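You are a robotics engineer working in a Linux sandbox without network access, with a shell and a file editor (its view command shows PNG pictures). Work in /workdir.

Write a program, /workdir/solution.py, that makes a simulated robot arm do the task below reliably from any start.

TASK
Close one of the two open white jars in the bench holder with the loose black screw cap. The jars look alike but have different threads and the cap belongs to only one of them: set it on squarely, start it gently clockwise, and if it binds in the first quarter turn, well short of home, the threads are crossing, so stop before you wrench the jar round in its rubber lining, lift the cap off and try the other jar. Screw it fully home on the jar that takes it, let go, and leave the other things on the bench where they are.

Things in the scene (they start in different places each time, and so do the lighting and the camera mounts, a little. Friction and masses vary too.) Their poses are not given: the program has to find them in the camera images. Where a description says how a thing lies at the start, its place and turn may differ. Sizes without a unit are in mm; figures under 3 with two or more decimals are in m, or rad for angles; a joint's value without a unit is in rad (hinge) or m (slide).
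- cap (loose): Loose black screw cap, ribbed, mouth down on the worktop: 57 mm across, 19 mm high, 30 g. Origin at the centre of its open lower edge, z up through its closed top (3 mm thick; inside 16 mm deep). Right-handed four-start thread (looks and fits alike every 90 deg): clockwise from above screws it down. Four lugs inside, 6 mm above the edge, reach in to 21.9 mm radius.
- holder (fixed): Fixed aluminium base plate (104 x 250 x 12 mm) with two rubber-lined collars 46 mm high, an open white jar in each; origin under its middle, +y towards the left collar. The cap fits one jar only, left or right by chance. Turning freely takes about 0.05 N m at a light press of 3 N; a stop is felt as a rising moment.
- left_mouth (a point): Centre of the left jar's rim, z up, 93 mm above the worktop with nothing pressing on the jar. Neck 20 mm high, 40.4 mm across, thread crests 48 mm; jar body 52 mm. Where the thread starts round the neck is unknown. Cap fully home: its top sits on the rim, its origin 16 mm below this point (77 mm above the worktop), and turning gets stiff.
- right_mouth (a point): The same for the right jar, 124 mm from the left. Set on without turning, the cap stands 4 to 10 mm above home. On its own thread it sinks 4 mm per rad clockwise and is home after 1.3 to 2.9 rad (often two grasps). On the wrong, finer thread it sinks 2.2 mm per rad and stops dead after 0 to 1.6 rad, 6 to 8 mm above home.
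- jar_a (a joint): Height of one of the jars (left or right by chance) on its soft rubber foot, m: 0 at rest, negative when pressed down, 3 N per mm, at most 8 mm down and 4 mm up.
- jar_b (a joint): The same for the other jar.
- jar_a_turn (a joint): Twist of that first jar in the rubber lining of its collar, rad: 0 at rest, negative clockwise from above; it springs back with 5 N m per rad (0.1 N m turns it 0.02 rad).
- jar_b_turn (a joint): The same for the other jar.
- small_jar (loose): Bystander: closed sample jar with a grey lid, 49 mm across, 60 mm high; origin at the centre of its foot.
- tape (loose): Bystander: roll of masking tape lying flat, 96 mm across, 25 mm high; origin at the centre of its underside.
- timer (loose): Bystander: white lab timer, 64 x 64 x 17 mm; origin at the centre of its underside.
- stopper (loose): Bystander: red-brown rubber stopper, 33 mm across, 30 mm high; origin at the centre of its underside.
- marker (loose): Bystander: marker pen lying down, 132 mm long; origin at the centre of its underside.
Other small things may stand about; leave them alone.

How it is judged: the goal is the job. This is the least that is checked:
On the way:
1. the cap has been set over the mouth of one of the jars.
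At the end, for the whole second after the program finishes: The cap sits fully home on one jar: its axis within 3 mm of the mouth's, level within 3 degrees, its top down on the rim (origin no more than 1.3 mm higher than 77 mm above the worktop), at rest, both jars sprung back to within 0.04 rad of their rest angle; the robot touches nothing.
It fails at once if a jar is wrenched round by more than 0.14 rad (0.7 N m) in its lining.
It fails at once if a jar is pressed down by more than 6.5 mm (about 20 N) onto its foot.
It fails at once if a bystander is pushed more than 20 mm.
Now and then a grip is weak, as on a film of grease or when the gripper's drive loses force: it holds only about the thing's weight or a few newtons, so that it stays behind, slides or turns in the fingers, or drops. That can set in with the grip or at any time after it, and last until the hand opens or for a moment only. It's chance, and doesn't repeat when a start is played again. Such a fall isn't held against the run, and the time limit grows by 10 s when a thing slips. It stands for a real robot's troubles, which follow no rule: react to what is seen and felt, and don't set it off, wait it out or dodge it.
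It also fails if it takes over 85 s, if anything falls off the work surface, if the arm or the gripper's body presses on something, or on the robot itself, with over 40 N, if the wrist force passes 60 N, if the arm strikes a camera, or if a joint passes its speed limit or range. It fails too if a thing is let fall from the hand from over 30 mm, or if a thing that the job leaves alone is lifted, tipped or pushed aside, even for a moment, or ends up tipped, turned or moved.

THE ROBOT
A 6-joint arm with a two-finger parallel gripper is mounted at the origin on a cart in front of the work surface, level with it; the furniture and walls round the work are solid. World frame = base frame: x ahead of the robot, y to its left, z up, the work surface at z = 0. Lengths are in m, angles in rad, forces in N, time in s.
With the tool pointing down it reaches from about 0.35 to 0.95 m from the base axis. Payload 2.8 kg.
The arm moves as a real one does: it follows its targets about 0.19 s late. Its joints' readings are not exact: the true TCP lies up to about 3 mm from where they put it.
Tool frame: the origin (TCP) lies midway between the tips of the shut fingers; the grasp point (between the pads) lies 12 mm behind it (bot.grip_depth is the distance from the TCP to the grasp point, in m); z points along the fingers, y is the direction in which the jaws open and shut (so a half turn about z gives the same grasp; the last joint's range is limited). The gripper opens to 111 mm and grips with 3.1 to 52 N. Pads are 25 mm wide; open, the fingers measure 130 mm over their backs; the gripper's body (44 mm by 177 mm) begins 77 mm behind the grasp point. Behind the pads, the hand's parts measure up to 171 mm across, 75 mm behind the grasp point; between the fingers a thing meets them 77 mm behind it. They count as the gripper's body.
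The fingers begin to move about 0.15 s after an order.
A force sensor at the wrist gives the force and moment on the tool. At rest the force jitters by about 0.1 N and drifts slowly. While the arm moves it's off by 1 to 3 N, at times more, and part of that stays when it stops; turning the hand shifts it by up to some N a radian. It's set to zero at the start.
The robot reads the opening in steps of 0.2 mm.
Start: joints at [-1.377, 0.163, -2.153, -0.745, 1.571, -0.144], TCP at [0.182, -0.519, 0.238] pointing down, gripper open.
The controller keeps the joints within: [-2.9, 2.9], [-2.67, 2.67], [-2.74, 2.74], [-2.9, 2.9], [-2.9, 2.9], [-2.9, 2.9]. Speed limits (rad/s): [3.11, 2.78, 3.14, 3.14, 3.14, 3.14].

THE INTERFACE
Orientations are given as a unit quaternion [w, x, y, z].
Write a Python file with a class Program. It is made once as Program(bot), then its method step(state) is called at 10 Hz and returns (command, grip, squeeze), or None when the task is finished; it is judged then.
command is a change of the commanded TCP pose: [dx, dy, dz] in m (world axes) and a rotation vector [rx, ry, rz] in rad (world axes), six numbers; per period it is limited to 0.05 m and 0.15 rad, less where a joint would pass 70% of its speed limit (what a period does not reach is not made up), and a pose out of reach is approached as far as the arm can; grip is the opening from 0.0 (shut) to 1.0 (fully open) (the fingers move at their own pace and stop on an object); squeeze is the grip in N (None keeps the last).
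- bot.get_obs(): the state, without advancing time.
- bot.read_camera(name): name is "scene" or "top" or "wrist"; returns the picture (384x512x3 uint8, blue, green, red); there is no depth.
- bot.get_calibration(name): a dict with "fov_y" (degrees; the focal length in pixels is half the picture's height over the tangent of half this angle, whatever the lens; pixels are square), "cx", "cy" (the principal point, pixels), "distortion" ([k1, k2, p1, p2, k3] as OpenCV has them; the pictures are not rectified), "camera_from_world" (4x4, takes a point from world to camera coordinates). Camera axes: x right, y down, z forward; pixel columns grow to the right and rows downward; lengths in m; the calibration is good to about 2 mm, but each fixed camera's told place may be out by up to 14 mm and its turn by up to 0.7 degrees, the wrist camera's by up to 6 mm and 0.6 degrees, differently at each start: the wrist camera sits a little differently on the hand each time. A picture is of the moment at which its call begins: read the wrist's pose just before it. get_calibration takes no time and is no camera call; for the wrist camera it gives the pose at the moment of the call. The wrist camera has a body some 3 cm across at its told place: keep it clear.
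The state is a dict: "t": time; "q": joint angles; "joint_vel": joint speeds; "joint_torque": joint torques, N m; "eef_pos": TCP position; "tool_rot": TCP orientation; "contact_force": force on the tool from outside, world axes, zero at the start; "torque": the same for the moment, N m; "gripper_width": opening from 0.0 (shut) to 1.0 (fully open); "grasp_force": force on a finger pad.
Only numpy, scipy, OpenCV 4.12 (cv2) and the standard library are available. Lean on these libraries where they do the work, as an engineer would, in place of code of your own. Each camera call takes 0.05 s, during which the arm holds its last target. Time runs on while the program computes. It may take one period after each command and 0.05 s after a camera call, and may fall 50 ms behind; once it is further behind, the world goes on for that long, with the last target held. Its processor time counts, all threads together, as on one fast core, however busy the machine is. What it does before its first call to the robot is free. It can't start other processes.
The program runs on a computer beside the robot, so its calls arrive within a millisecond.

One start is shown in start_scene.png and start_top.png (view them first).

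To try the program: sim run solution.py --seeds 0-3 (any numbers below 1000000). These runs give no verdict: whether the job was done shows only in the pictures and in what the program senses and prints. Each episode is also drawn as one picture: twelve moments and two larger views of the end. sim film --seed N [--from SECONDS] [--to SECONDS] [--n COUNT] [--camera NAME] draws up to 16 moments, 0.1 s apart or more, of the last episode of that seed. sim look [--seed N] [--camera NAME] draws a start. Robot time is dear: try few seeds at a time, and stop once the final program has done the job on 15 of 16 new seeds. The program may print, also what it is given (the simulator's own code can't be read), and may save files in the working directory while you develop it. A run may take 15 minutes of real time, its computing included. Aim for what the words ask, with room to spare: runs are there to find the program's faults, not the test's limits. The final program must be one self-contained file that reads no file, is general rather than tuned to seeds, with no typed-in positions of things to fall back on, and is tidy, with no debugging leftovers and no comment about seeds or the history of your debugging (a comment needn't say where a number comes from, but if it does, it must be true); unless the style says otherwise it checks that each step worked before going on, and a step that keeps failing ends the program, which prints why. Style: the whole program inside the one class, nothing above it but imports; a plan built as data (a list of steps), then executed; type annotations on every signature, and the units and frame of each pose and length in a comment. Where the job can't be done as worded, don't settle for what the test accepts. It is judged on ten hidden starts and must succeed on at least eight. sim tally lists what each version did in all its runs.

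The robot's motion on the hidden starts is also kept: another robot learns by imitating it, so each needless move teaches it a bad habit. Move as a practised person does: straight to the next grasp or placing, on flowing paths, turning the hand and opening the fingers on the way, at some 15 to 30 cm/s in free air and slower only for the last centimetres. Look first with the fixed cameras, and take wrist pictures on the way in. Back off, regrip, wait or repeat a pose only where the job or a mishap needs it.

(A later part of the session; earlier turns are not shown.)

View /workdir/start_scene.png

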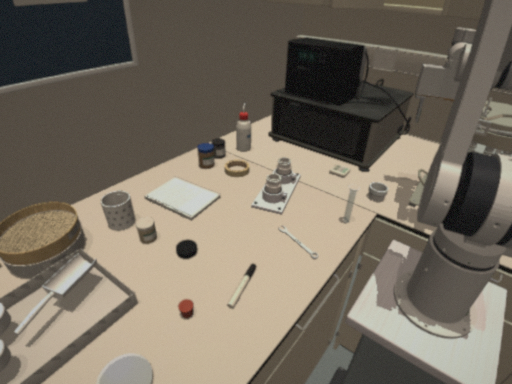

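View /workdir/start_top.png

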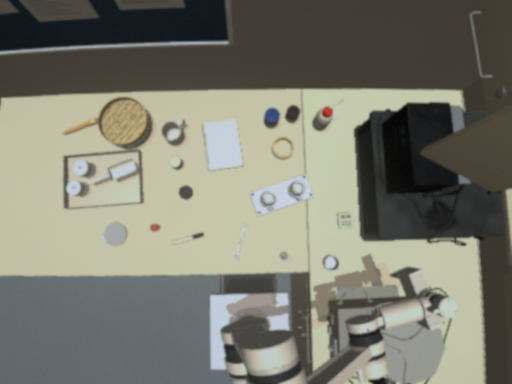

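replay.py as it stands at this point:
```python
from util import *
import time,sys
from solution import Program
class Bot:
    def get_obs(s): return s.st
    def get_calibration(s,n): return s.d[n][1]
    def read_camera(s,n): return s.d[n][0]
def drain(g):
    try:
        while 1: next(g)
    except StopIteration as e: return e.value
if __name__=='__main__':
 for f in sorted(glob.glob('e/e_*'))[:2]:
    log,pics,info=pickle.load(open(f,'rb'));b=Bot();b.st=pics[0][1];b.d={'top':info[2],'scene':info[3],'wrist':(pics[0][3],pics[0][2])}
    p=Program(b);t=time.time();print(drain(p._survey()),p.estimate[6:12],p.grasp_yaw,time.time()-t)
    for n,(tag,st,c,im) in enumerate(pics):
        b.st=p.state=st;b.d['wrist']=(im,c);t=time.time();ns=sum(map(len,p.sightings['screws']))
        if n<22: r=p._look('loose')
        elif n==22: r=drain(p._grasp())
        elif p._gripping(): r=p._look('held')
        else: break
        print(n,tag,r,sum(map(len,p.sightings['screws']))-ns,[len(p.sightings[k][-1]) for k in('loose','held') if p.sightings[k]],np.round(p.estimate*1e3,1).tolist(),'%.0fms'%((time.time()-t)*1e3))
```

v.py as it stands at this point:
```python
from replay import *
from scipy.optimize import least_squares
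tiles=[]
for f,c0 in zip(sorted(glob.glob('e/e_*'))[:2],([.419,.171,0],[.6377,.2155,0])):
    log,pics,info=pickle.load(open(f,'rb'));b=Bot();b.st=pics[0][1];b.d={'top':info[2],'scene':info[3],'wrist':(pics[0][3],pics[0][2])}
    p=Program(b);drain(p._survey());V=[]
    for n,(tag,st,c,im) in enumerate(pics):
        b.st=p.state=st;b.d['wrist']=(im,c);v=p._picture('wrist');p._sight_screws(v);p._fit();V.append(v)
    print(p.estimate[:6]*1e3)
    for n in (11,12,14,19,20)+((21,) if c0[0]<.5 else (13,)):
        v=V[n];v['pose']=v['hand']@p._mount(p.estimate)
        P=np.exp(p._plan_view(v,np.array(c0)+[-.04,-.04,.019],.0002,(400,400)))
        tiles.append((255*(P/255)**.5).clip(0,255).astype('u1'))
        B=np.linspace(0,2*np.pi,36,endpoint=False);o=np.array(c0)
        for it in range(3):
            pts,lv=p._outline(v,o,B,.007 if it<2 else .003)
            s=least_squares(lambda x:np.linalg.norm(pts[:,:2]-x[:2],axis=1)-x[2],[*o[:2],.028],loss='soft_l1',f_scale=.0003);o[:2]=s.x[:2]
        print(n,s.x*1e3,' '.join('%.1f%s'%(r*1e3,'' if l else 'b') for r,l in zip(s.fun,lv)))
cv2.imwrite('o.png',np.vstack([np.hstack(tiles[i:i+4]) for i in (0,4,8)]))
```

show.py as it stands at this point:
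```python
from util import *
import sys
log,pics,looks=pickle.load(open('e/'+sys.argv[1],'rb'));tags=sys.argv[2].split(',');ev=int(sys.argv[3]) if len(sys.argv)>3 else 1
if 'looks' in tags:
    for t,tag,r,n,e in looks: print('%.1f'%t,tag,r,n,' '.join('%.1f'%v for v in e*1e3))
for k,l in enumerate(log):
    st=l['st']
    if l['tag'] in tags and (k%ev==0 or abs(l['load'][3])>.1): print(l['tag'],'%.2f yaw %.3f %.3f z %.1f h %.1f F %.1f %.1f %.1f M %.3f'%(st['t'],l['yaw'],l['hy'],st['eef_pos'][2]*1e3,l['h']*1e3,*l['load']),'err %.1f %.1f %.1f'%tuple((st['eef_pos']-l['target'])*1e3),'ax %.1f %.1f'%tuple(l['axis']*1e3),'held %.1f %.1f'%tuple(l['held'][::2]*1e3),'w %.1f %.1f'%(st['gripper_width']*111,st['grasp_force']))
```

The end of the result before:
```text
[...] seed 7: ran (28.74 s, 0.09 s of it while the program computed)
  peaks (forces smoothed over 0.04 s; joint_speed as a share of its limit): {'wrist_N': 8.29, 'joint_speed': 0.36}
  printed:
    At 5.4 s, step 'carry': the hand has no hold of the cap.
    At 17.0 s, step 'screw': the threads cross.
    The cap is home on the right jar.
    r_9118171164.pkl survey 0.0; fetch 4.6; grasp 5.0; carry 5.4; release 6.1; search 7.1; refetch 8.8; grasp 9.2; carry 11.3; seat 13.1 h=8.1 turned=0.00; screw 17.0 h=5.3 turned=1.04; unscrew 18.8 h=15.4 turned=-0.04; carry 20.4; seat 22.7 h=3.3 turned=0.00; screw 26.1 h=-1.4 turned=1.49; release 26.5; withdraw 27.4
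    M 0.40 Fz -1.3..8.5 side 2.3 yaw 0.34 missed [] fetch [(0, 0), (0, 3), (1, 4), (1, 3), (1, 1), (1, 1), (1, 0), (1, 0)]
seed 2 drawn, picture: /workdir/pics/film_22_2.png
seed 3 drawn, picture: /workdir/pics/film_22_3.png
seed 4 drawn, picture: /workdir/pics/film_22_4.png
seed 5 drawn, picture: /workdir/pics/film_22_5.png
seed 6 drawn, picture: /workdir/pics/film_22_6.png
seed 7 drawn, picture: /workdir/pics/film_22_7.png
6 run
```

```bash
cd /workdir; sim film --seed 5 --from 15.5 --to 20.3 --n 8 --camera top;  sim film --seed 5 --from 0 --to 2.1 --n 8 --camera top; sim film --seed 5 --from 0 --to 2.1 --n 8 --camera scene; cat > v.py <<'E'
from replay import *
import sys
ims=[]
for f in sorted(glob.glob('e/r_9*')):
    log,pics,looks=pickle.load(open(f,'rb'));b=Bot()
    n,tag,st,c,im=[p for p in pics if p[1]=='withdraw'][0];b.st=st;b.d={'wrist':(im,c)};p=Program(b);p.estimate=[l for l in looks if l[0]<st['t']][-1][4]
    v=p._picture('wrist');j=p._nearest_jar(st['eef_pos'][:2])[0];g=np.r_[p._jar_axis(j),.082]
    sc=p._capness(p._plan_view(v,g+[-.052,-.052,.0095],.002,(53,53)),.002)[22:-22,22:-22]
    pts,_=p._outline(v,g,p.ALL_ROUND,.007);tr=p._trace_cap(v,g,p.ALL_ROUND,[0,1,2])
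    print(f,st['eef_pos'],sc.max(),len(pts),None if tr is None else (tr[0]-g,len(tr[1])))
    im=cv2.resize((255*(im/255)**.6).astype('u1'),None,fx=2,fy=2)
    for u in p._pixels(v,pts)[0]: cv2.circle(im,(int(u[0]*2+1),int(u[1]*2+1)),2,(0,0,255),-1)
    ims.append(im[200:,200:800])
cv2.imwrite('o.png',np.vstack([np.hstack(ims[:3]),np.hstack(ims[2:5])]))
E
python3 v.py
```

View /workdir/o.png

View /workdir/pics/film_22_5.png

```text
picture: /workdir/pics/part_0_5.png
picture: /workdir/pics/part_1_5.png
picture: /workdir/pics/part_2_5.png
e/r_9011299981.pkl [ 0.5566 -0.1253  0.1336] 1.3422513 36 (array([-0.0005, -0.0003, -0.0065]), 33)
e/r_9046698529.pkl [ 0.5877 -0.1006  0.1337] 1.1734614 36 (array([ 0.0004,  0.0003, -0.0065]), 32)
e/r_9077656912.pkl [ 0.5413 -0.0747  0.1343] 1.2171173 36 (array([ 0.0008, -0.0007, -0.0059]), 33)
e/r_9089630335.pkl [ 0.5936 -0.1971  0.134 ] 0.7936015 32 (array([-0.0005, -0.0001, -0.0065]), 29)
e/r_9118171164.pkl [ 0.5725 -0.1079  0.134 ] 1.3753066 36 (array([ 0.0001,  0.0007, -0.006 ]), 33)
```

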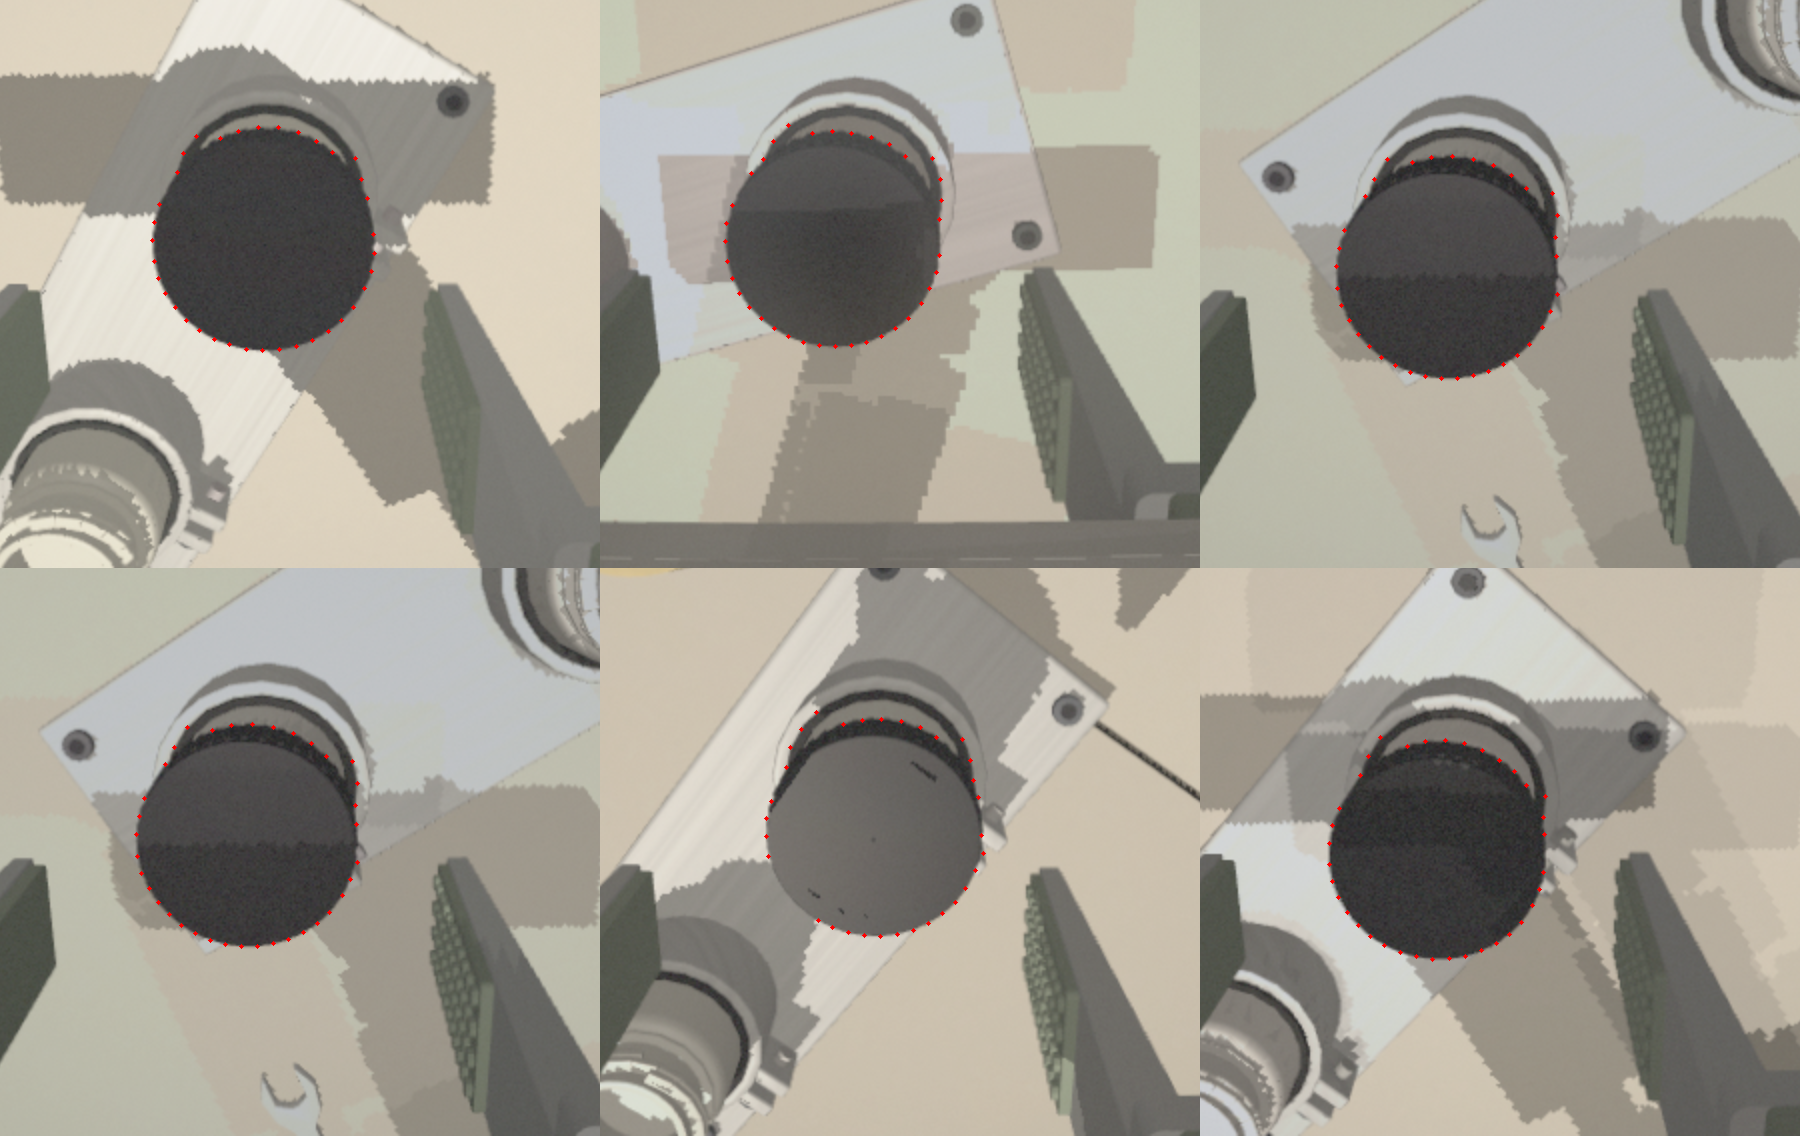

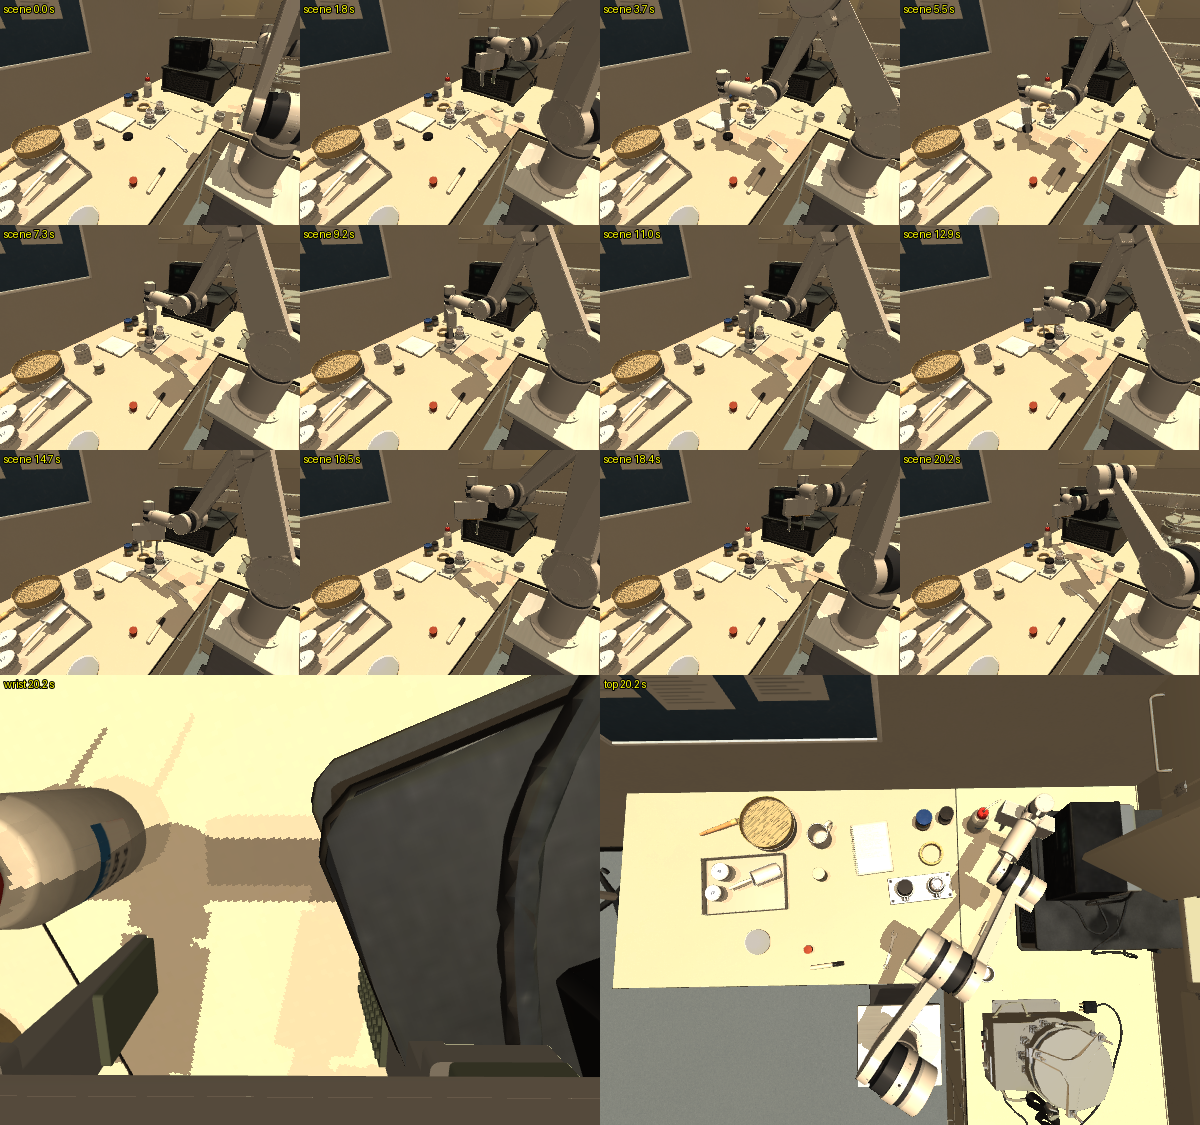

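```bash
cd /workdir; python3 show.py r_9077656912.pkl seat,release,regrip | head -50; python3 show.py r_9118171164.pkl grasp,carry,search| head -14; echo; python3 show.py r_9011299981.pkl seat,screw,unscrew | awk '$1!="seat" || $11>0.5 || $11<-0.5'; python3 show.py r_9089630335.pkl seat,screw,unscrew,withdraw | awk '$11*$11+$12*$12>16'
```

View /workdir/pics/part_1_5.png

```text
seat 7.95 yaw 1.097 1.098 z 110.2 h 26.0 F 0.0 0.0 0.0 M 0.000 err 1.3 -0.2 6.1 ax 0.0 0.0 held 0.9 -7.2 w 57.0 4.3
seat 8.10 yaw 1.097 1.098 z 107.6 h 23.4 F -0.2 -0.0 -0.2 M -0.008 err 2.0 -0.6 4.6 ax 0.0 0.0 held 0.9 -7.2 w 57.0 4.3
seat 8.20 yaw 1.097 1.097 z 107.1 h 23.0 F 0.1 -0.0 -0.1 M 0.001 err 2.5 -0.8 5.2 ax 0.0 0.0 held 0.9 -7.2 w 57.0 4.3
seat 8.30 yaw 1.097 1.097 z 106.1 h 21.7 F -0.1 0.1 -0.5 M 0.016 err 2.0 -0.9 5.3 ax 0.0 0.0 held 0.8 -7.3 w 57.0 4.3
seat 8.45 yaw 1.097 1.097 z 103.5 h 19.3 F 0.2 0.5 0.2 M -0.013 err 0.7 -0.6 3.8 ax 0.0 0.0 held 0.8 -7.3 w 57.0 4.3
seat 8.55 yaw 1.097 1.097 z 102.4 h 18.3 F 0.0 0.1 0.3 M 0.006 err 0.4 -0.4 3.8 ax 0.0 0.0 held 0.8 -7.3 w 57.0 4.3
seat 8.65 yaw 1.097 1.097 z 101.4 h 17.2 F 0.3 0.2 0.4 M -0.006 err 0.1 -0.5 3.9 ax 0.0 0.0 held 0.7 -7.3 w 57.0 4.3
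seat 8.80 yaw 1.097 1.097 z 99.7 h 15.3 F 0.1 0.2 -0.2 M 0.018 err -0.3 -0.4 3.3 ax 0.0 0.0 held 0.7 -7.3 w 57.0 4.3
seat 8.90 yaw 1.097 1.097 z 98.9 h 14.6 F -0.1 -0.3 0.1 M -0.009 err -0.4 -0.4 3.6 ax 0.0 0.0 held 0.7 -7.3 w 57.0 4.3
seat 9.00 yaw 1.097 1.097 z 97.9 h 13.7 F 0.3 0.4 0.3 M 0.028 err -0.4 -0.4 3.7 ax 0.0 0.0 held 0.7 -7.3 w 57.0 4.3
seat 9.15 yaw 1.097 1.097 z 96.2 h 11.9 F -0.1 0.1 0.0 M -0.002 err -0.4 -0.4 3.1 ax 0.0 0.0 held 0.7 -7.3 w 57.0 4.3
seat 9.25 yaw 1.097 1.097 z 95.5 h 11.1 F 0.0 -0.5 -0.2 M 0.003 err -0.3 -0.4 3.5 ax 0.0 0.0 held 0.7 -7.3 w 57.0 4.3
seat 9.35 yaw 1.097 1.097 z 94.6 h 10.2 F 0.7 -0.3 -0.6 M -0.010 err -0.2 -0.4 3.7 ax 0.0 0.0 held 0.7 -7.2 w 57.0 4.3
seat 9.50 yaw 1.097 1.096 z 92.9 h 8.6 F 0.3 -0.7 -0.3 M 0.015 err -0.2 -0.4 3.1 ax 0.0 0.0 held 0.7 -7.2 w 57.0 4.3
seat 9.60 yaw 1.097 1.096 z 92.2 h 8.0 F 0.5 -0.4 0.1 M 0.014 err -0.1 -0.4 3.5 ax 0.0 0.0 held 0.7 -7.2 w 57.0 4.3
seat 9.70 yaw 1.097 1.096 z 91.3 h 6.9 F 0.4 -0.3 -0.2 M 0.006 err -0.1 -0.5 3.7 ax 0.0 0.0 held 0.6 -7.3 w 57.0 4.3
seat 9.85 yaw 1.097 1.095 z 89.7 h 5.3 F -0.1 0.0 -0.3 M -0.012 err -0.2 -0.5 3.2 ax 0.0 0.0 held 0.6 -7.3 w 57.0 4.3
seat 9.95 yaw 1.097 1.095 z 88.9 h 4.4 F -0.1 -0.2 -0.5 M 0.012 err -0.1 -0.5 3.5 ax 0.0 0.0 held 0.6 -7.3 w 57.0 4.3
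seat 10.05 yaw 1.097 1.095 z 88.0 h 3.9 F 0.2 0.2 0.7 M 0.011 err -0.0 -0.5 3.7 ax 0.0 0.0 held 0.7 -7.3 w 57.0 4.3
seat 10.20 yaw 1.097 1.095 z 86.5 h 2.5 F 0.2 -0.4 0.9 M 0.008 err 0.1 0.1 3.3 ax 0.0 0.0 held 0.7 -7.3 w 57.0 4.3
seat 10.30 yaw 1.097 1.096 z 85.7 h 1.6 F 0.4 -0.6 0.7 M -0.007 err 0.2 0.7 3.6 ax 0.0 0.0 held 0.7 -7.3 w 57.0 4.3
release 10.40 yaw 1.097 1.097 z 84.8 h 3.7 F -0.3 -0.3 0.7 M -0.015 err 0.3 0.9 2.7 ax 0.0 0.0 held -0.5 -4.3 w 57.0 4.3
release 10.55 yaw 1.097 1.097 z 83.1 h 2.0 F 0.5 0.1 0.8 M 0.002 err 0.1 1.0 1.0 ax 0.0 0.0 held -0.5 -4.3 w 57.0 4.3
release 10.65 yaw 1.097 1.097 z 82.6 h 1.4 F 0.0 -0.5 0.4 M -0.011 err -0.0 1.1 0.5 ax 0.0 0.0 held -0.5 -4.3 w 59.5 0.0
regrip 10.75 yaw 1.076 1.097 z 82.6 h 1.4 F -0.3 -0.4 0.4 M 0.006 err -0.0 1.1 0.4 ax 0.0 0.0 held -0.5 -4.3 w 70.3 0.0
regrip 10.85 yaw 1.022 1.097 z 82.7 h 1.5 F -0.1 -0.1 0.6 M -0.021 err -0.0 0.9 0.3 ax 0.0 0.0 held -0.5 -4.3 w 77.8 0.0
regrip 10.95 yaw 0.949 1.084 z 82.6 h 1.5 F -0.7 -0.4 0.5 M -0.023 err -0.1 0.8 0.0 ax 0.0 0.0 held -0.5 -4.3 w 78.9 0.0
regrip 11.05 yaw 0.869 1.050 z 82.6 h 1.5 F -0.8 0.0 0.7 M 0.007 err -0.1 0.7 -0.2 ax 0.0 0.0 held -0.5 -4.3 w 78.9 0.0
regrip 11.15 yaw 0.795 0.994 z 82.6 h 1.4 F 1.4 0.3 0.5 M 0.018 err -0.2 0.6 -0.5 ax 0.0 0.0 held -0.5 -4.3 w 78.9 0.0
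regrip 11.25 yaw 0.742 0.925 z 82.6 h 1.4 F 0.1 -0.4 0.2 M 0.011 err -0.2 0.5 -0.7 ax 0.0 0.0 held -0.5 -4.3 w 78.9 0.0
regrip 11.35 yaw 0.721 0.853 z 82.7 h 1.4 F 0.2 0.4 0.4 M 0.013 err -0.2 0.4 -0.7 ax 0.0 0.0 held -0.5 -4.3 w 78.9 0.0
regrip 11.45 yaw 0.721 0.791 z 82.6 h 1.2 F 0.0 0.0 0.0 M 0.000 err -0.3 0.5 -0.8 ax 0.0 0.0 held -0.5 -4.3 w 78.9 0.0
regrip 11.55 yaw 0.721 0.751 z 82.6 h 1.2 F 0.0 0.0 0.0 M 0.000 err -0.3 0.4 -0.8 ax 0.0 0.0 held -0.5 -4.3 w 78.9 0.0
regrip 11.65 yaw 0.721 0.732 z 82.6 h 1.3 F 0.0 0.0 0.0 M 0.000 err -0.2 0.6 -0.8 ax 0.0 0.0 held -0.5 -4.3 w 76.3 0.0
regrip 11.75 yaw 0.721 0.725 z 82.7 h 1.3 F 0.0 0.0 0.0 M 0.000 err -0.2 1.2 -0.7 ax 0.0 0.0 held -0.5 -4.3 w 65.7 0.0
release 15.10 yaw -0.648 -0.693 z 76.4 h -1.1 F -4.9 -1.3 5.3 M 0.228 err 1.4 -0.4 3.6 ax -0.0 -0.1 held -0.2 -2.3 w 56.8 11.0
release 15.25 yaw -0.648 -0.659 z 75.9 h -1.2 F -4.4 -1.3 6.7 M 0.075 err 1.3 -0.4 3.0 ax -0.0 -0.1 held -0.2 -2.3 w 56.8 11.0
release 15.35 yaw -0.648 -0.651 z 75.9 h -3.4 F 0.1 0.0 0.1 M 0.018 err 1.3 -0.3 3.0 ax -0.0 -0.1 held -0.2 -2.3 w 59.7 0.0
release 16.45 yaw -0.648 -0.648 z 134.3 h 54.9 F 0.1 0.2 -0.2 M 0.014 err 0.3 -2.8 -0.7 ax -0.0 -0.1 held -0.2 -2.3 w 78.9 0.0
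release 16.60 yaw -0.648 -0.649 z 134.6 h 55.0 F 0.2 0.3 -0.7 M 0.004 err 0.3 -2.7 -7.4 ax -0.0 -0.1 held -0.2 -2.3 w 78.9 0.0
release 16.75 yaw -0.648 -0.649 z 135.0 h 55.3 F 0.4 -0.0 -1.0 M 0.017 err 0.2 -2.8 -21.0 ax -0.0 -0.1 held -0.2 -2.3 w 78.9 0.0
release 16.85 yaw -0.648 -0.649 z 137.3 h 57.8 F 0.5 1.2 -0.4 M 0.023 err -0.3 -2.6 -38.4 ax -0.0 -0.1 held -0.2 -2.3 w 78.9 0.0
release 16.95 yaw -0.648 -0.649 z 145.8 h 66.5 F -0.1 -0.3 0.1 M 0.015 err -0.4 -2.6 -46.7 ax -0.0 -0.1 held -0.2 -2.3 w 78.9 0.0
release 17.05 yaw -0.648 -0.649 z 161.0 h 81.3 F -1.2 -1.5 -1.2 M 0.017 err 0.2 -2.7 -45.6 ax -0.0 -0.1 held -0.2 -2.3 w 78.9 0.0
release 17.15 yaw -0.648 -0.649 z 179.5 h 99.8 F 0.3 0.5 -1.0 M -0.001 err 1.0 -3.0 -38.7 ax -0.0 -0.1 held -0.2 -2.3 w 78.9 0.0
release 17.25 yaw -0.648 -0.649 z 196.5 h 117.2 F -0.4 0.7 -0.0 M 0.030 err 1.4 -3.1 -30.5 ax -0.0 -0.1 held -0.2 -2.3 w 78.9 0.0
release 17.35 yaw -0.648 -0.649 z 210.3 h 130.5 F -1.0 1.1 -1.2 M 0.014 err 1.4 -3.1 -23.0 ax -0.0 -0.1 held -0.2 -2.3 w 78.9 0.0
release 17.45 yaw -0.648 -0.649 z 221.1 h 141.3 F -0.6 0.4 -1.5 M 0.017 err 1.2 -3.1 -16.2 ax -0.0 -0.1 held -0.2 -2.3 w 78.9 0.0
release 17.55 yaw -0.648 -0.649 z 229.3 h 149.6 F 0.9 0.4 -1.2 M 0.012 err 1.1 -3.0 -10.0 ax -0.0 -0.1 held -0.2 -2.3 w 78.9 0.0
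release 17.65 yaw -0.648 -0.649 z 234.7 h 155.1 F -0.7 0.4 -1.0 M 0.029 err 0.9 -2.9 -5.3 ax -0.0 -0.1 held -0.2 -2.3 w 78.9 0.0
grasp 4.59 yaw 0.939 0.940 z 7.1 h -69.9 F 0.0 0.0 0.0 M 0.000 err -0.5 -0.2 2.1 ax 0.0 0.0 held 0.0 0.0 w 78.9 0.0
grasp 4.69 yaw 0.939 0.940 z 6.3 h -70.7 F 0.0 0.0 0.0 M 0.000 err -0.3 -0.1 1.3 ax 0.0 0.0 held 0.0 0.0 w 78.9 0.0
grasp 4.79 yaw 0.939 0.940 z 6.3 h -70.7 F 0.0 0.0 0.0 M 0.000 err 0.1 -0.1 1.3 ax 0.0 0.0 held 0.0 0.0 w 76.3 0.0
grasp 4.89 yaw 0.939 0.940 z 6.2 h -70.8 F 0.0 0.0 0.0 M 0.000 err 0.1 0.1 1.3 ax 0.0 0.0 held 0.0 0.0 w 65.7 0.0
carry 4.99 yaw 0.939 0.940 z 6.1 h -76.7 F -0.5 0.0 2.4 M -0.012 err 0.1 0.2 -5.9 ax 0.0 0.0 held 0.1 -6.6 w 57.3 11.0
carry 5.14 yaw 0.939 0.940 z 6.1 h -76.2 F -0.8 -0.2 3.9 M -0.006 err -0.0 0.7 -19.9 ax 0.0 0.0 held 0.1 -6.6 w 57.3 11.0
carry 5.24 yaw 0.939 0.940 z 6.8 h -77.9 F 0.2 -0.0 -1.0 M -0.016 err -1.1 2.5 -40.1 ax 0.0 0.0 held 0.2 -7.4 w 57.0 2.1
grasp 8.79 yaw 0.339 0.337 z 8.8 h -75.2 F 0.0 0.0 0.0 M 0.000 err -0.1 -1.5 3.8 ax 0.0 0.0 held 0.2 -7.0 w 78.9 0.0
grasp 8.89 yaw 0.339 0.338 z 7.4 h -76.6 F 0.0 0.0 0.0 M 0.000 err 0.2 -0.8 2.4 ax 0.0 0.0 held 0.2 -7.0 w 78.9 0.0
grasp 8.99 yaw 0.339 0.339 z 6.4 h -77.6 F 0.0 0.0 0.0 M 0.000 err 0.2 -0.4 1.4 ax 0.0 0.0 held 0.2 -7.0 w 76.3 0.0
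grasp 9.09 yaw 0.339 0.339 z 6.2 h -77.8 F 0.0 0.0 0.0 M 0.000 err 0.3 -0.3 1.2 ax 0.0 0.0 held 0.2 -7.0 w 65.7 0.0
carry 9.19 yaw 0.340 0.339 z 6.1 h -77.2 F -0.0 -0.0 0.5 M 0.011 err 0.2 -0.2 -5.9 ax 0.0 0.0 held -0.5 -6.4 w 57.3 11.0
carry 9.34 yaw 0.346 0.339 z 6.1 h -76.7 F -0.5 -0.4 2.0 M -0.002 err 0.0 0.4 -19.9 ax 0.0 0.0 held -0.5 -6.4 w 57.3 11.0
carry 9.44 yaw 0.365 0.339 z 7.0 h -76.6 F -0.6 -0.8 -0.7 M 0.009 err -0.7 2.1 -39.9 ax 0.0 0.0 held -0.4 -6.3 w 57.3 11.0

screw 8.65 yaw 0.898 0.910 z 91.0 h 8.4 F 0.0 1.0 3.1 M -0.000 err -0.1 -0.1 1.3 ax 0.0 0.0 held 1.3 -6.7 w 57.3 11.0
screw 8.75 yaw 0.874 0.910 z 90.1 h 8.0 F 0.1 1.2 4.9 M 0.022 err 0.1 -0.2 0.4 ax 0.0 0.0 held 1.3 -6.7 w 57.3 11.0
screw 8.85 yaw 0.839 0.903 z 89.7 h 7.9 F 0.4 1.0 5.8 M 0.039 err 0.0 -0.2 0.0 ax 0.0 0.0 held 1.3 -6.7 w 57.3 11.0
screw 8.95 yaw 0.804 0.887 z 89.7 h 8.5 F 0.5 1.1 6.0 M 0.091 err 0.1 -0.2 0.0 ax 0.0 0.0 held 1.4 -6.2 w 57.3 11.0
screw 9.10 yaw 0.769 0.853 z 89.7 h 8.4 F 0.7 2.3 5.8 M 0.178 err 0.1 -0.2 0.0 ax 0.0 0.0 held 1.4 -6.2 w 57.3 11.0
screw 9.20 yaw 0.846 0.826 z 89.7 h 8.4 F 0.1 2.9 5.9 M 0.206 err -0.0 -0.1 0.0 ax 0.0 0.1 held 1.4 -6.2 w 57.3 11.0
screw 9.30 yaw 0.846 0.802 z 89.7 h 8.6 F 3.1 2.3 6.1 M 0.098 err 0.1 -0.2 0.1 ax 0.0 0.1 held 1.4 -6.2 w 57.3 11.0
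unscrew 9.40 yaw 0.936 0.814 z 89.7 h 8.3 F 3.1 2.1 6.0 M 0.053 err -0.1 -0.1 -0.7 ax 0.1 0.1 held 1.4 -6.4 w 57.3 11.0
unscrew 9.55 yaw 0.936 0.841 z 89.7 h 8.5 F 3.0 1.9 6.5 M -0.023 err -0.2 -0.1 -2.1 ax 0.2 0.2 held 1.4 -6.4 w 57.3 11.0
unscrew 9.65 yaw 0.936 0.883 z 89.7 h 8.3 F 1.7 2.2 6.0 M -0.065 err -0.2 -0.2 -3.5 ax 0.2 0.2 held 1.4 -6.4 w 57.3 11.0
unscrew 9.75 yaw 0.936 0.912 z 89.7 h 8.6 F 1.3 1.7 6.5 M -0.050 err -0.2 -0.2 -5.0 ax 0.2 0.2 held 1.5 -6.2 w 57.3 11.0
unscrew 9.90 yaw 0.936 0.928 z 90.0 h 8.4 F 1.5 0.6 4.8 M -0.013 err -0.6 -0.1 -6.0 ax 0.2 0.2 held 1.5 -6.2 w 57.3 11.0
unscrew 10.00 yaw 0.936 0.932 z 91.2 h 7.9 F 2.2 0.0 -0.3 M 0.015 err -1.4 -0.0 -6.2 ax 0.2 0.2 held 1.5 -6.2 w 57.3 11.0
unscrew 10.10 yaw 0.936 0.933 z 93.5 h 10.0 F 2.3 -0.8 -0.9 M -0.005 err -1.6 -0.0 -5.4 ax 0.2 0.2 held 1.5 -6.2 w 57.3 11.0
screw 13.95 yaw 0.924 0.936 z 87.9 h 4.6 F -0.8 0.6 2.5 M -0.010 err 0.2 -0.1 1.4 ax 0.0 0.0 held 1.4 -7.2 w 57.3 11.0
screw 14.05 yaw 0.900 0.936 z 87.0 h 4.5 F -1.7 0.6 5.0 M -0.011 err 0.4 -0.0 0.5 ax 0.0 0.0 held 1.4 -7.2 w 57.3 11.0
screw 14.15 yaw 0.865 0.931 z 86.7 h 4.4 F -1.4 0.1 5.5 M 0.003 err 0.4 -0.0 0.2 ax 0.0 0.0 held 1.4 -7.2 w 57.3 11.0
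screw 14.25 yaw 0.830 0.914 z 86.8 h 4.4 F -0.4 0.5 4.8 M 0.028 err 0.5 0.1 0.3 ax 0.0 0.0 held 1.5 -7.0 w 57.3 11.0
screw 14.40 yaw 0.795 0.879 z 86.8 h 4.3 F 0.2 0.1 4.7 M 0.011 err 0.6 0.1 0.4 ax 0.0 0.0 held 1.5 -7.0 w 57.3 11.0
screw 14.50 yaw 0.760 0.852 z 86.4 h 4.2 F 0.7 0.4 5.4 M 0.024 err 0.0 0.2 0.0 ax 0.0 0.0 held 1.5 -7.0 w 57.3 11.0
screw 14.60 yaw 0.725 0.821 z 86.2 h 4.1 F 0.1 -0.2 5.7 M 0.005 err -0.2 0.3 -0.2 ax 0.0 0.0 held 1.5 -7.0 w 57.3 11.0
screw 14.70 yaw 0.690 0.787 z 86.1 h 3.7 F -0.2 0.6 5.8 M 0.004 err -0.4 0.4 -0.2 ax 0.0 0.0 held 1.3 -7.3 w 57.3 11.0
screw 14.85 yaw 0.655 0.742 z 86.0 h 3.6 F -0.4 -0.4 5.7 M -0.002 err -0.6 0.4 -0.3 ax 0.0 0.0 held 1.3 -7.3 w 57.3 11.0
screw 14.95 yaw 0.608 0.713 z 86.0 h 3.4 F 0.0 0.6 5.0 M 0.013 err -0.5 0.4 -0.3 ax 0.0 0.0 held 1.3 -7.3 w 57.3 11.0
screw 15.05 yaw 0.549 0.680 z 86.0 h 3.2 F -0.6 -0.6 4.4 M 0.018 err -0.5 0.3 -0.2 ax 0.0 0.0 held 1.3 -7.3 w 57.3 11.0
screw 15.15 yaw 0.489 0.640 z 86.0 h 3.5 F 0.7 0.8 5.3 M 0.015 err -0.4 0.4 -0.1 ax 0.0 0.0 held 1.1 -7.2 w 57.3 11.0
screw 15.30 yaw 0.429 0.574 z 86.0 h 2.9 F -0.1 -0.4 3.6 M -0.006 err -0.4 0.3 0.1 ax 0.0 0.0 held 1.1 -7.2 w 57.3 11.0
screw 15.40 yaw 0.369 0.527 z 85.9 h 2.5 F 0.5 1.1 2.3 M 0.012 err -0.4 0.3 0.3 ax 0.0 0.0 held 1.1 -7.2 w 57.3 11.0
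screw 15.50 yaw 0.309 0.473 z 86.0 h 2.6 F 1.0 0.6 2.7 M 0.001 err -0.3 0.2 0.6 ax 0.0 0.0 held 1.1 -7.2 w 57.3 11.0
screw 15.60 yaw 0.249 0.415 z 85.9 h 2.0 F 0.4 0.7 0.9 M 0.001 err -0.3 0.3 1.0 ax 0.0 0.0 held 1.1 -7.2 w 57.3 11.0
screw 15.75 yaw 0.189 0.338 z 85.9 h 2.1 F 0.5 -0.0 1.1 M -0.001 err -0.3 0.2 1.4 ax 0.0 0.0 held 1.1 -7.2 w 57.3 11.0
screw 15.85 yaw 0.129 0.289 z 85.9 h 1.6 F -0.3 0.1 -0.2 M 0.013 err -0.3 0.1 1.9 ax 0.0 0.0 held 1.1 -7.2 w 57.3 11.0
screw 15.95 yaw 0.069 0.234 z 85.9 h 1.7 F 0.4 0.2 0.2 M 0.002 err -0.2 0.1 2.3 ax 0.0 0.0 held 1.1 -7.2 w 57.3 11.0
screw 16.05 yaw 0.009 0.176 z 85.5 h 1.2 F -0.6 -0.1 -0.3 M 0.001 err -0.1 -0.1 2.4 ax 0.0 0.0 held 1.0 -7.2 w 57.3 11.0
screw 16.20 yaw -0.051 0.098 z 84.8 h 1.2 F 0.3 0.3 1.8 M 0.013 err 0.0 -0.1 2.1 ax 0.0 0.0 held 1.0 -7.2 w 57.3 11.0
screw 16.30 yaw -0.111 0.048 z 84.5 h 1.3 F 0.2 -0.1 3.0 M 0.014 err 0.1 -0.3 2.1 ax 0.0 0.0 held 1.0 -7.2 w 57.3 11.0
screw 16.40 yaw -0.171 -0.007 z 84.2 h 0.8 F -0.9 -0.4 2.3 M -0.009 err 0.1 -0.3 2.0 ax 0.0 0.0 held 1.0 -7.2 w 57.3 11.0
screw 16.50 yaw -0.231 -0.065 z 83.9 h 0.6 F -0.3 0.1 2.2 M 0.000 err 0.1 -0.7 2.1 ax 0.0 0.0 held 1.3 -7.1 w 57.3 11.0
screw 16.65 yaw -0.291 -0.143 z 83.6 h 0.5 F -0.7 0.4 2.8 M 0.013 err 0.2 -0.7 2.0 ax 0.0 0.0 held 1.3 -7.1 w 57.3 11.0
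screw 16.75 yaw -0.351 -0.192 z 83.4 h 0.0 F -0.1 0.5 2.0 M 0.033 err 0.2 -0.8 2.1 ax 0.0 0.0 held 1.3 -7.1 w 57.3 11.0
screw 16.85 yaw -0.411 -0.248 z 83.2 h -0.4 F -0.4 2.1 1.5 M 0.027 err 0.2 -0.9 2.3 ax -0.0 0.0 held 1.3 -7.1 w 57.3 11.0
screw 16.95 yaw -0.471 -0.307 z 82.9 h -0.1 F -1.2 3.2 2.9 M 0.028 err -0.0 -0.9 2.2 ax -0.0 0.1 held 1.2 -7.0 w 57.3 11.0
screw 17.10 yaw -0.531 -0.385 z 82.5 h -0.4 F -0.4 3.6 2.9 M 0.050 err 0.0 -1.1 2.1 ax -0.0 0.2 held 1.2 -7.0 w 57.3 11.0
screw 17.20 yaw -0.591 -0.434 z 82.3 h -0.8 F -0.2 3.9 2.4 M 0.031 err -0.0 -1.2 2.1 ax -0.0 0.3 held 1.2 -7.0 w 57.3 11.0
screw 17.30 yaw -0.651 -0.490 z 82.1 h -1.3 F -0.6 3.5 1.8 M 0.047 err -0.0 -1.4 2.2 ax -0.1 0.4 held 1.2 -7.0 w 57.3 11.0
screw 17.40 yaw -0.711 -0.548 z 81.7 h -1.6 F -0.8 4.1 2.3 M 0.039 err -0.4 -1.6 2.1 ax -0.1 0.5 held 1.3 -7.0 w 57.3 11.0
screw 17.55 yaw -0.771 -0.627 z 81.3 h -1.4 F -1.0 5.0 4.0 M 0.055 err -0.5 -1.7 1.9 ax -0.1 0.7 held 1.3 -7.0 w 57.3 11.0
screw 17.65 yaw -0.831 -0.677 z 81.1 h -1.5 F 0.3 5.0 4.2 M 0.066 err -0.5 -1.9 1.9 ax -0.1 0.9 held 1.3 -7.0 w 57.3 11.0
screw 17.75 yaw -0.891 -0.733 z 81.0 h -1.3 F 1.0 5.4 5.0 M 0.074 err -0.5 -2.2 1.9 ax -0.1 1.1 held 1.3 -7.0 w 57.3 11.0
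screw 17.85 yaw -0.951 -0.792 z 80.9 h -1.5 F -0.4 7.9 5.5 M 0.096 err -0.7 -2.7 1.7 ax -0.1 1.4 held 1.4 -7.2 w 57.3 11.0
screw 18.00 yaw -1.011 -0.870 z 80.7 h -1.6 F 1.3 6.7 5.8 M 0.195 err -0.8 -2.9 1.6 ax -0.0 1.7 held 1.4 -7.2 w 57.3 11.0
screw 18.10 yaw -0.900 -0.920 z 80.6 h -1.7 F -1.2 6.7 5.8 M 0.311 err -0.6 -2.9 1.5 ax -0.1 2.0 held 1.4 -7.2 w 57.3 11.0
screw 18.20 yaw -0.900 -0.964 z 80.5 h -1.7 F -1.0 3.0 6.0 M 0.362 err -0.5 -2.3 1.4 ax -0.1 2.0 held 1.4 -7.2 w 57.3 11.0
screw 29.15 yaw 0.259 0.271 z 81.6 h -2.2 F 1.8 -8.6 0.7 M 0.005 err 2.0 2.2 1.4 ax 0.1 -0.4 held -3.9 -7.0 w 57.3 11.0
screw 29.30 yaw 0.235 0.270 z 81.6 h -2.3 F 1.6 -6.6 0.4 M -0.011 err 0.9 2.2 1.6 ax 0.1 -0.7 held -3.9 -7.0 w 57.3 11.0
screw 29.40 yaw 0.199 0.266 z 81.6 h -2.3 F 1.8 -6.4 0.5 M 0.032 err -0.1 2.6 1.8 ax 0.2 -0.9 held -3.9 -7.0 w 57.3 11.0
screw 29.50 yaw 0.151 0.249 z 81.4 h -2.2 F 2.8 -6.8 1.5 M 0.094 err -1.2 3.1 1.9 ax 0.4 -1.2 held -3.8 -7.0 w 57.3 11.0
screw 29.65 yaw 0.234 0.214 z 80.1 h -2.2 F 3.9 -8.5 5.1 M 0.243 err -2.5 3.3 0.7 ax 0.5 -1.6 held -3.8 -7.0 w 57.3 11.0
screw 29.75 yaw 0.234 0.190 z 79.8 h -2.5 F 1.1 -5.0 5.2 M 0.299 err -2.1 3.2 0.3 ax 0.5 -1.6 held -3.8 -7.0 w 57.3 11.0
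```

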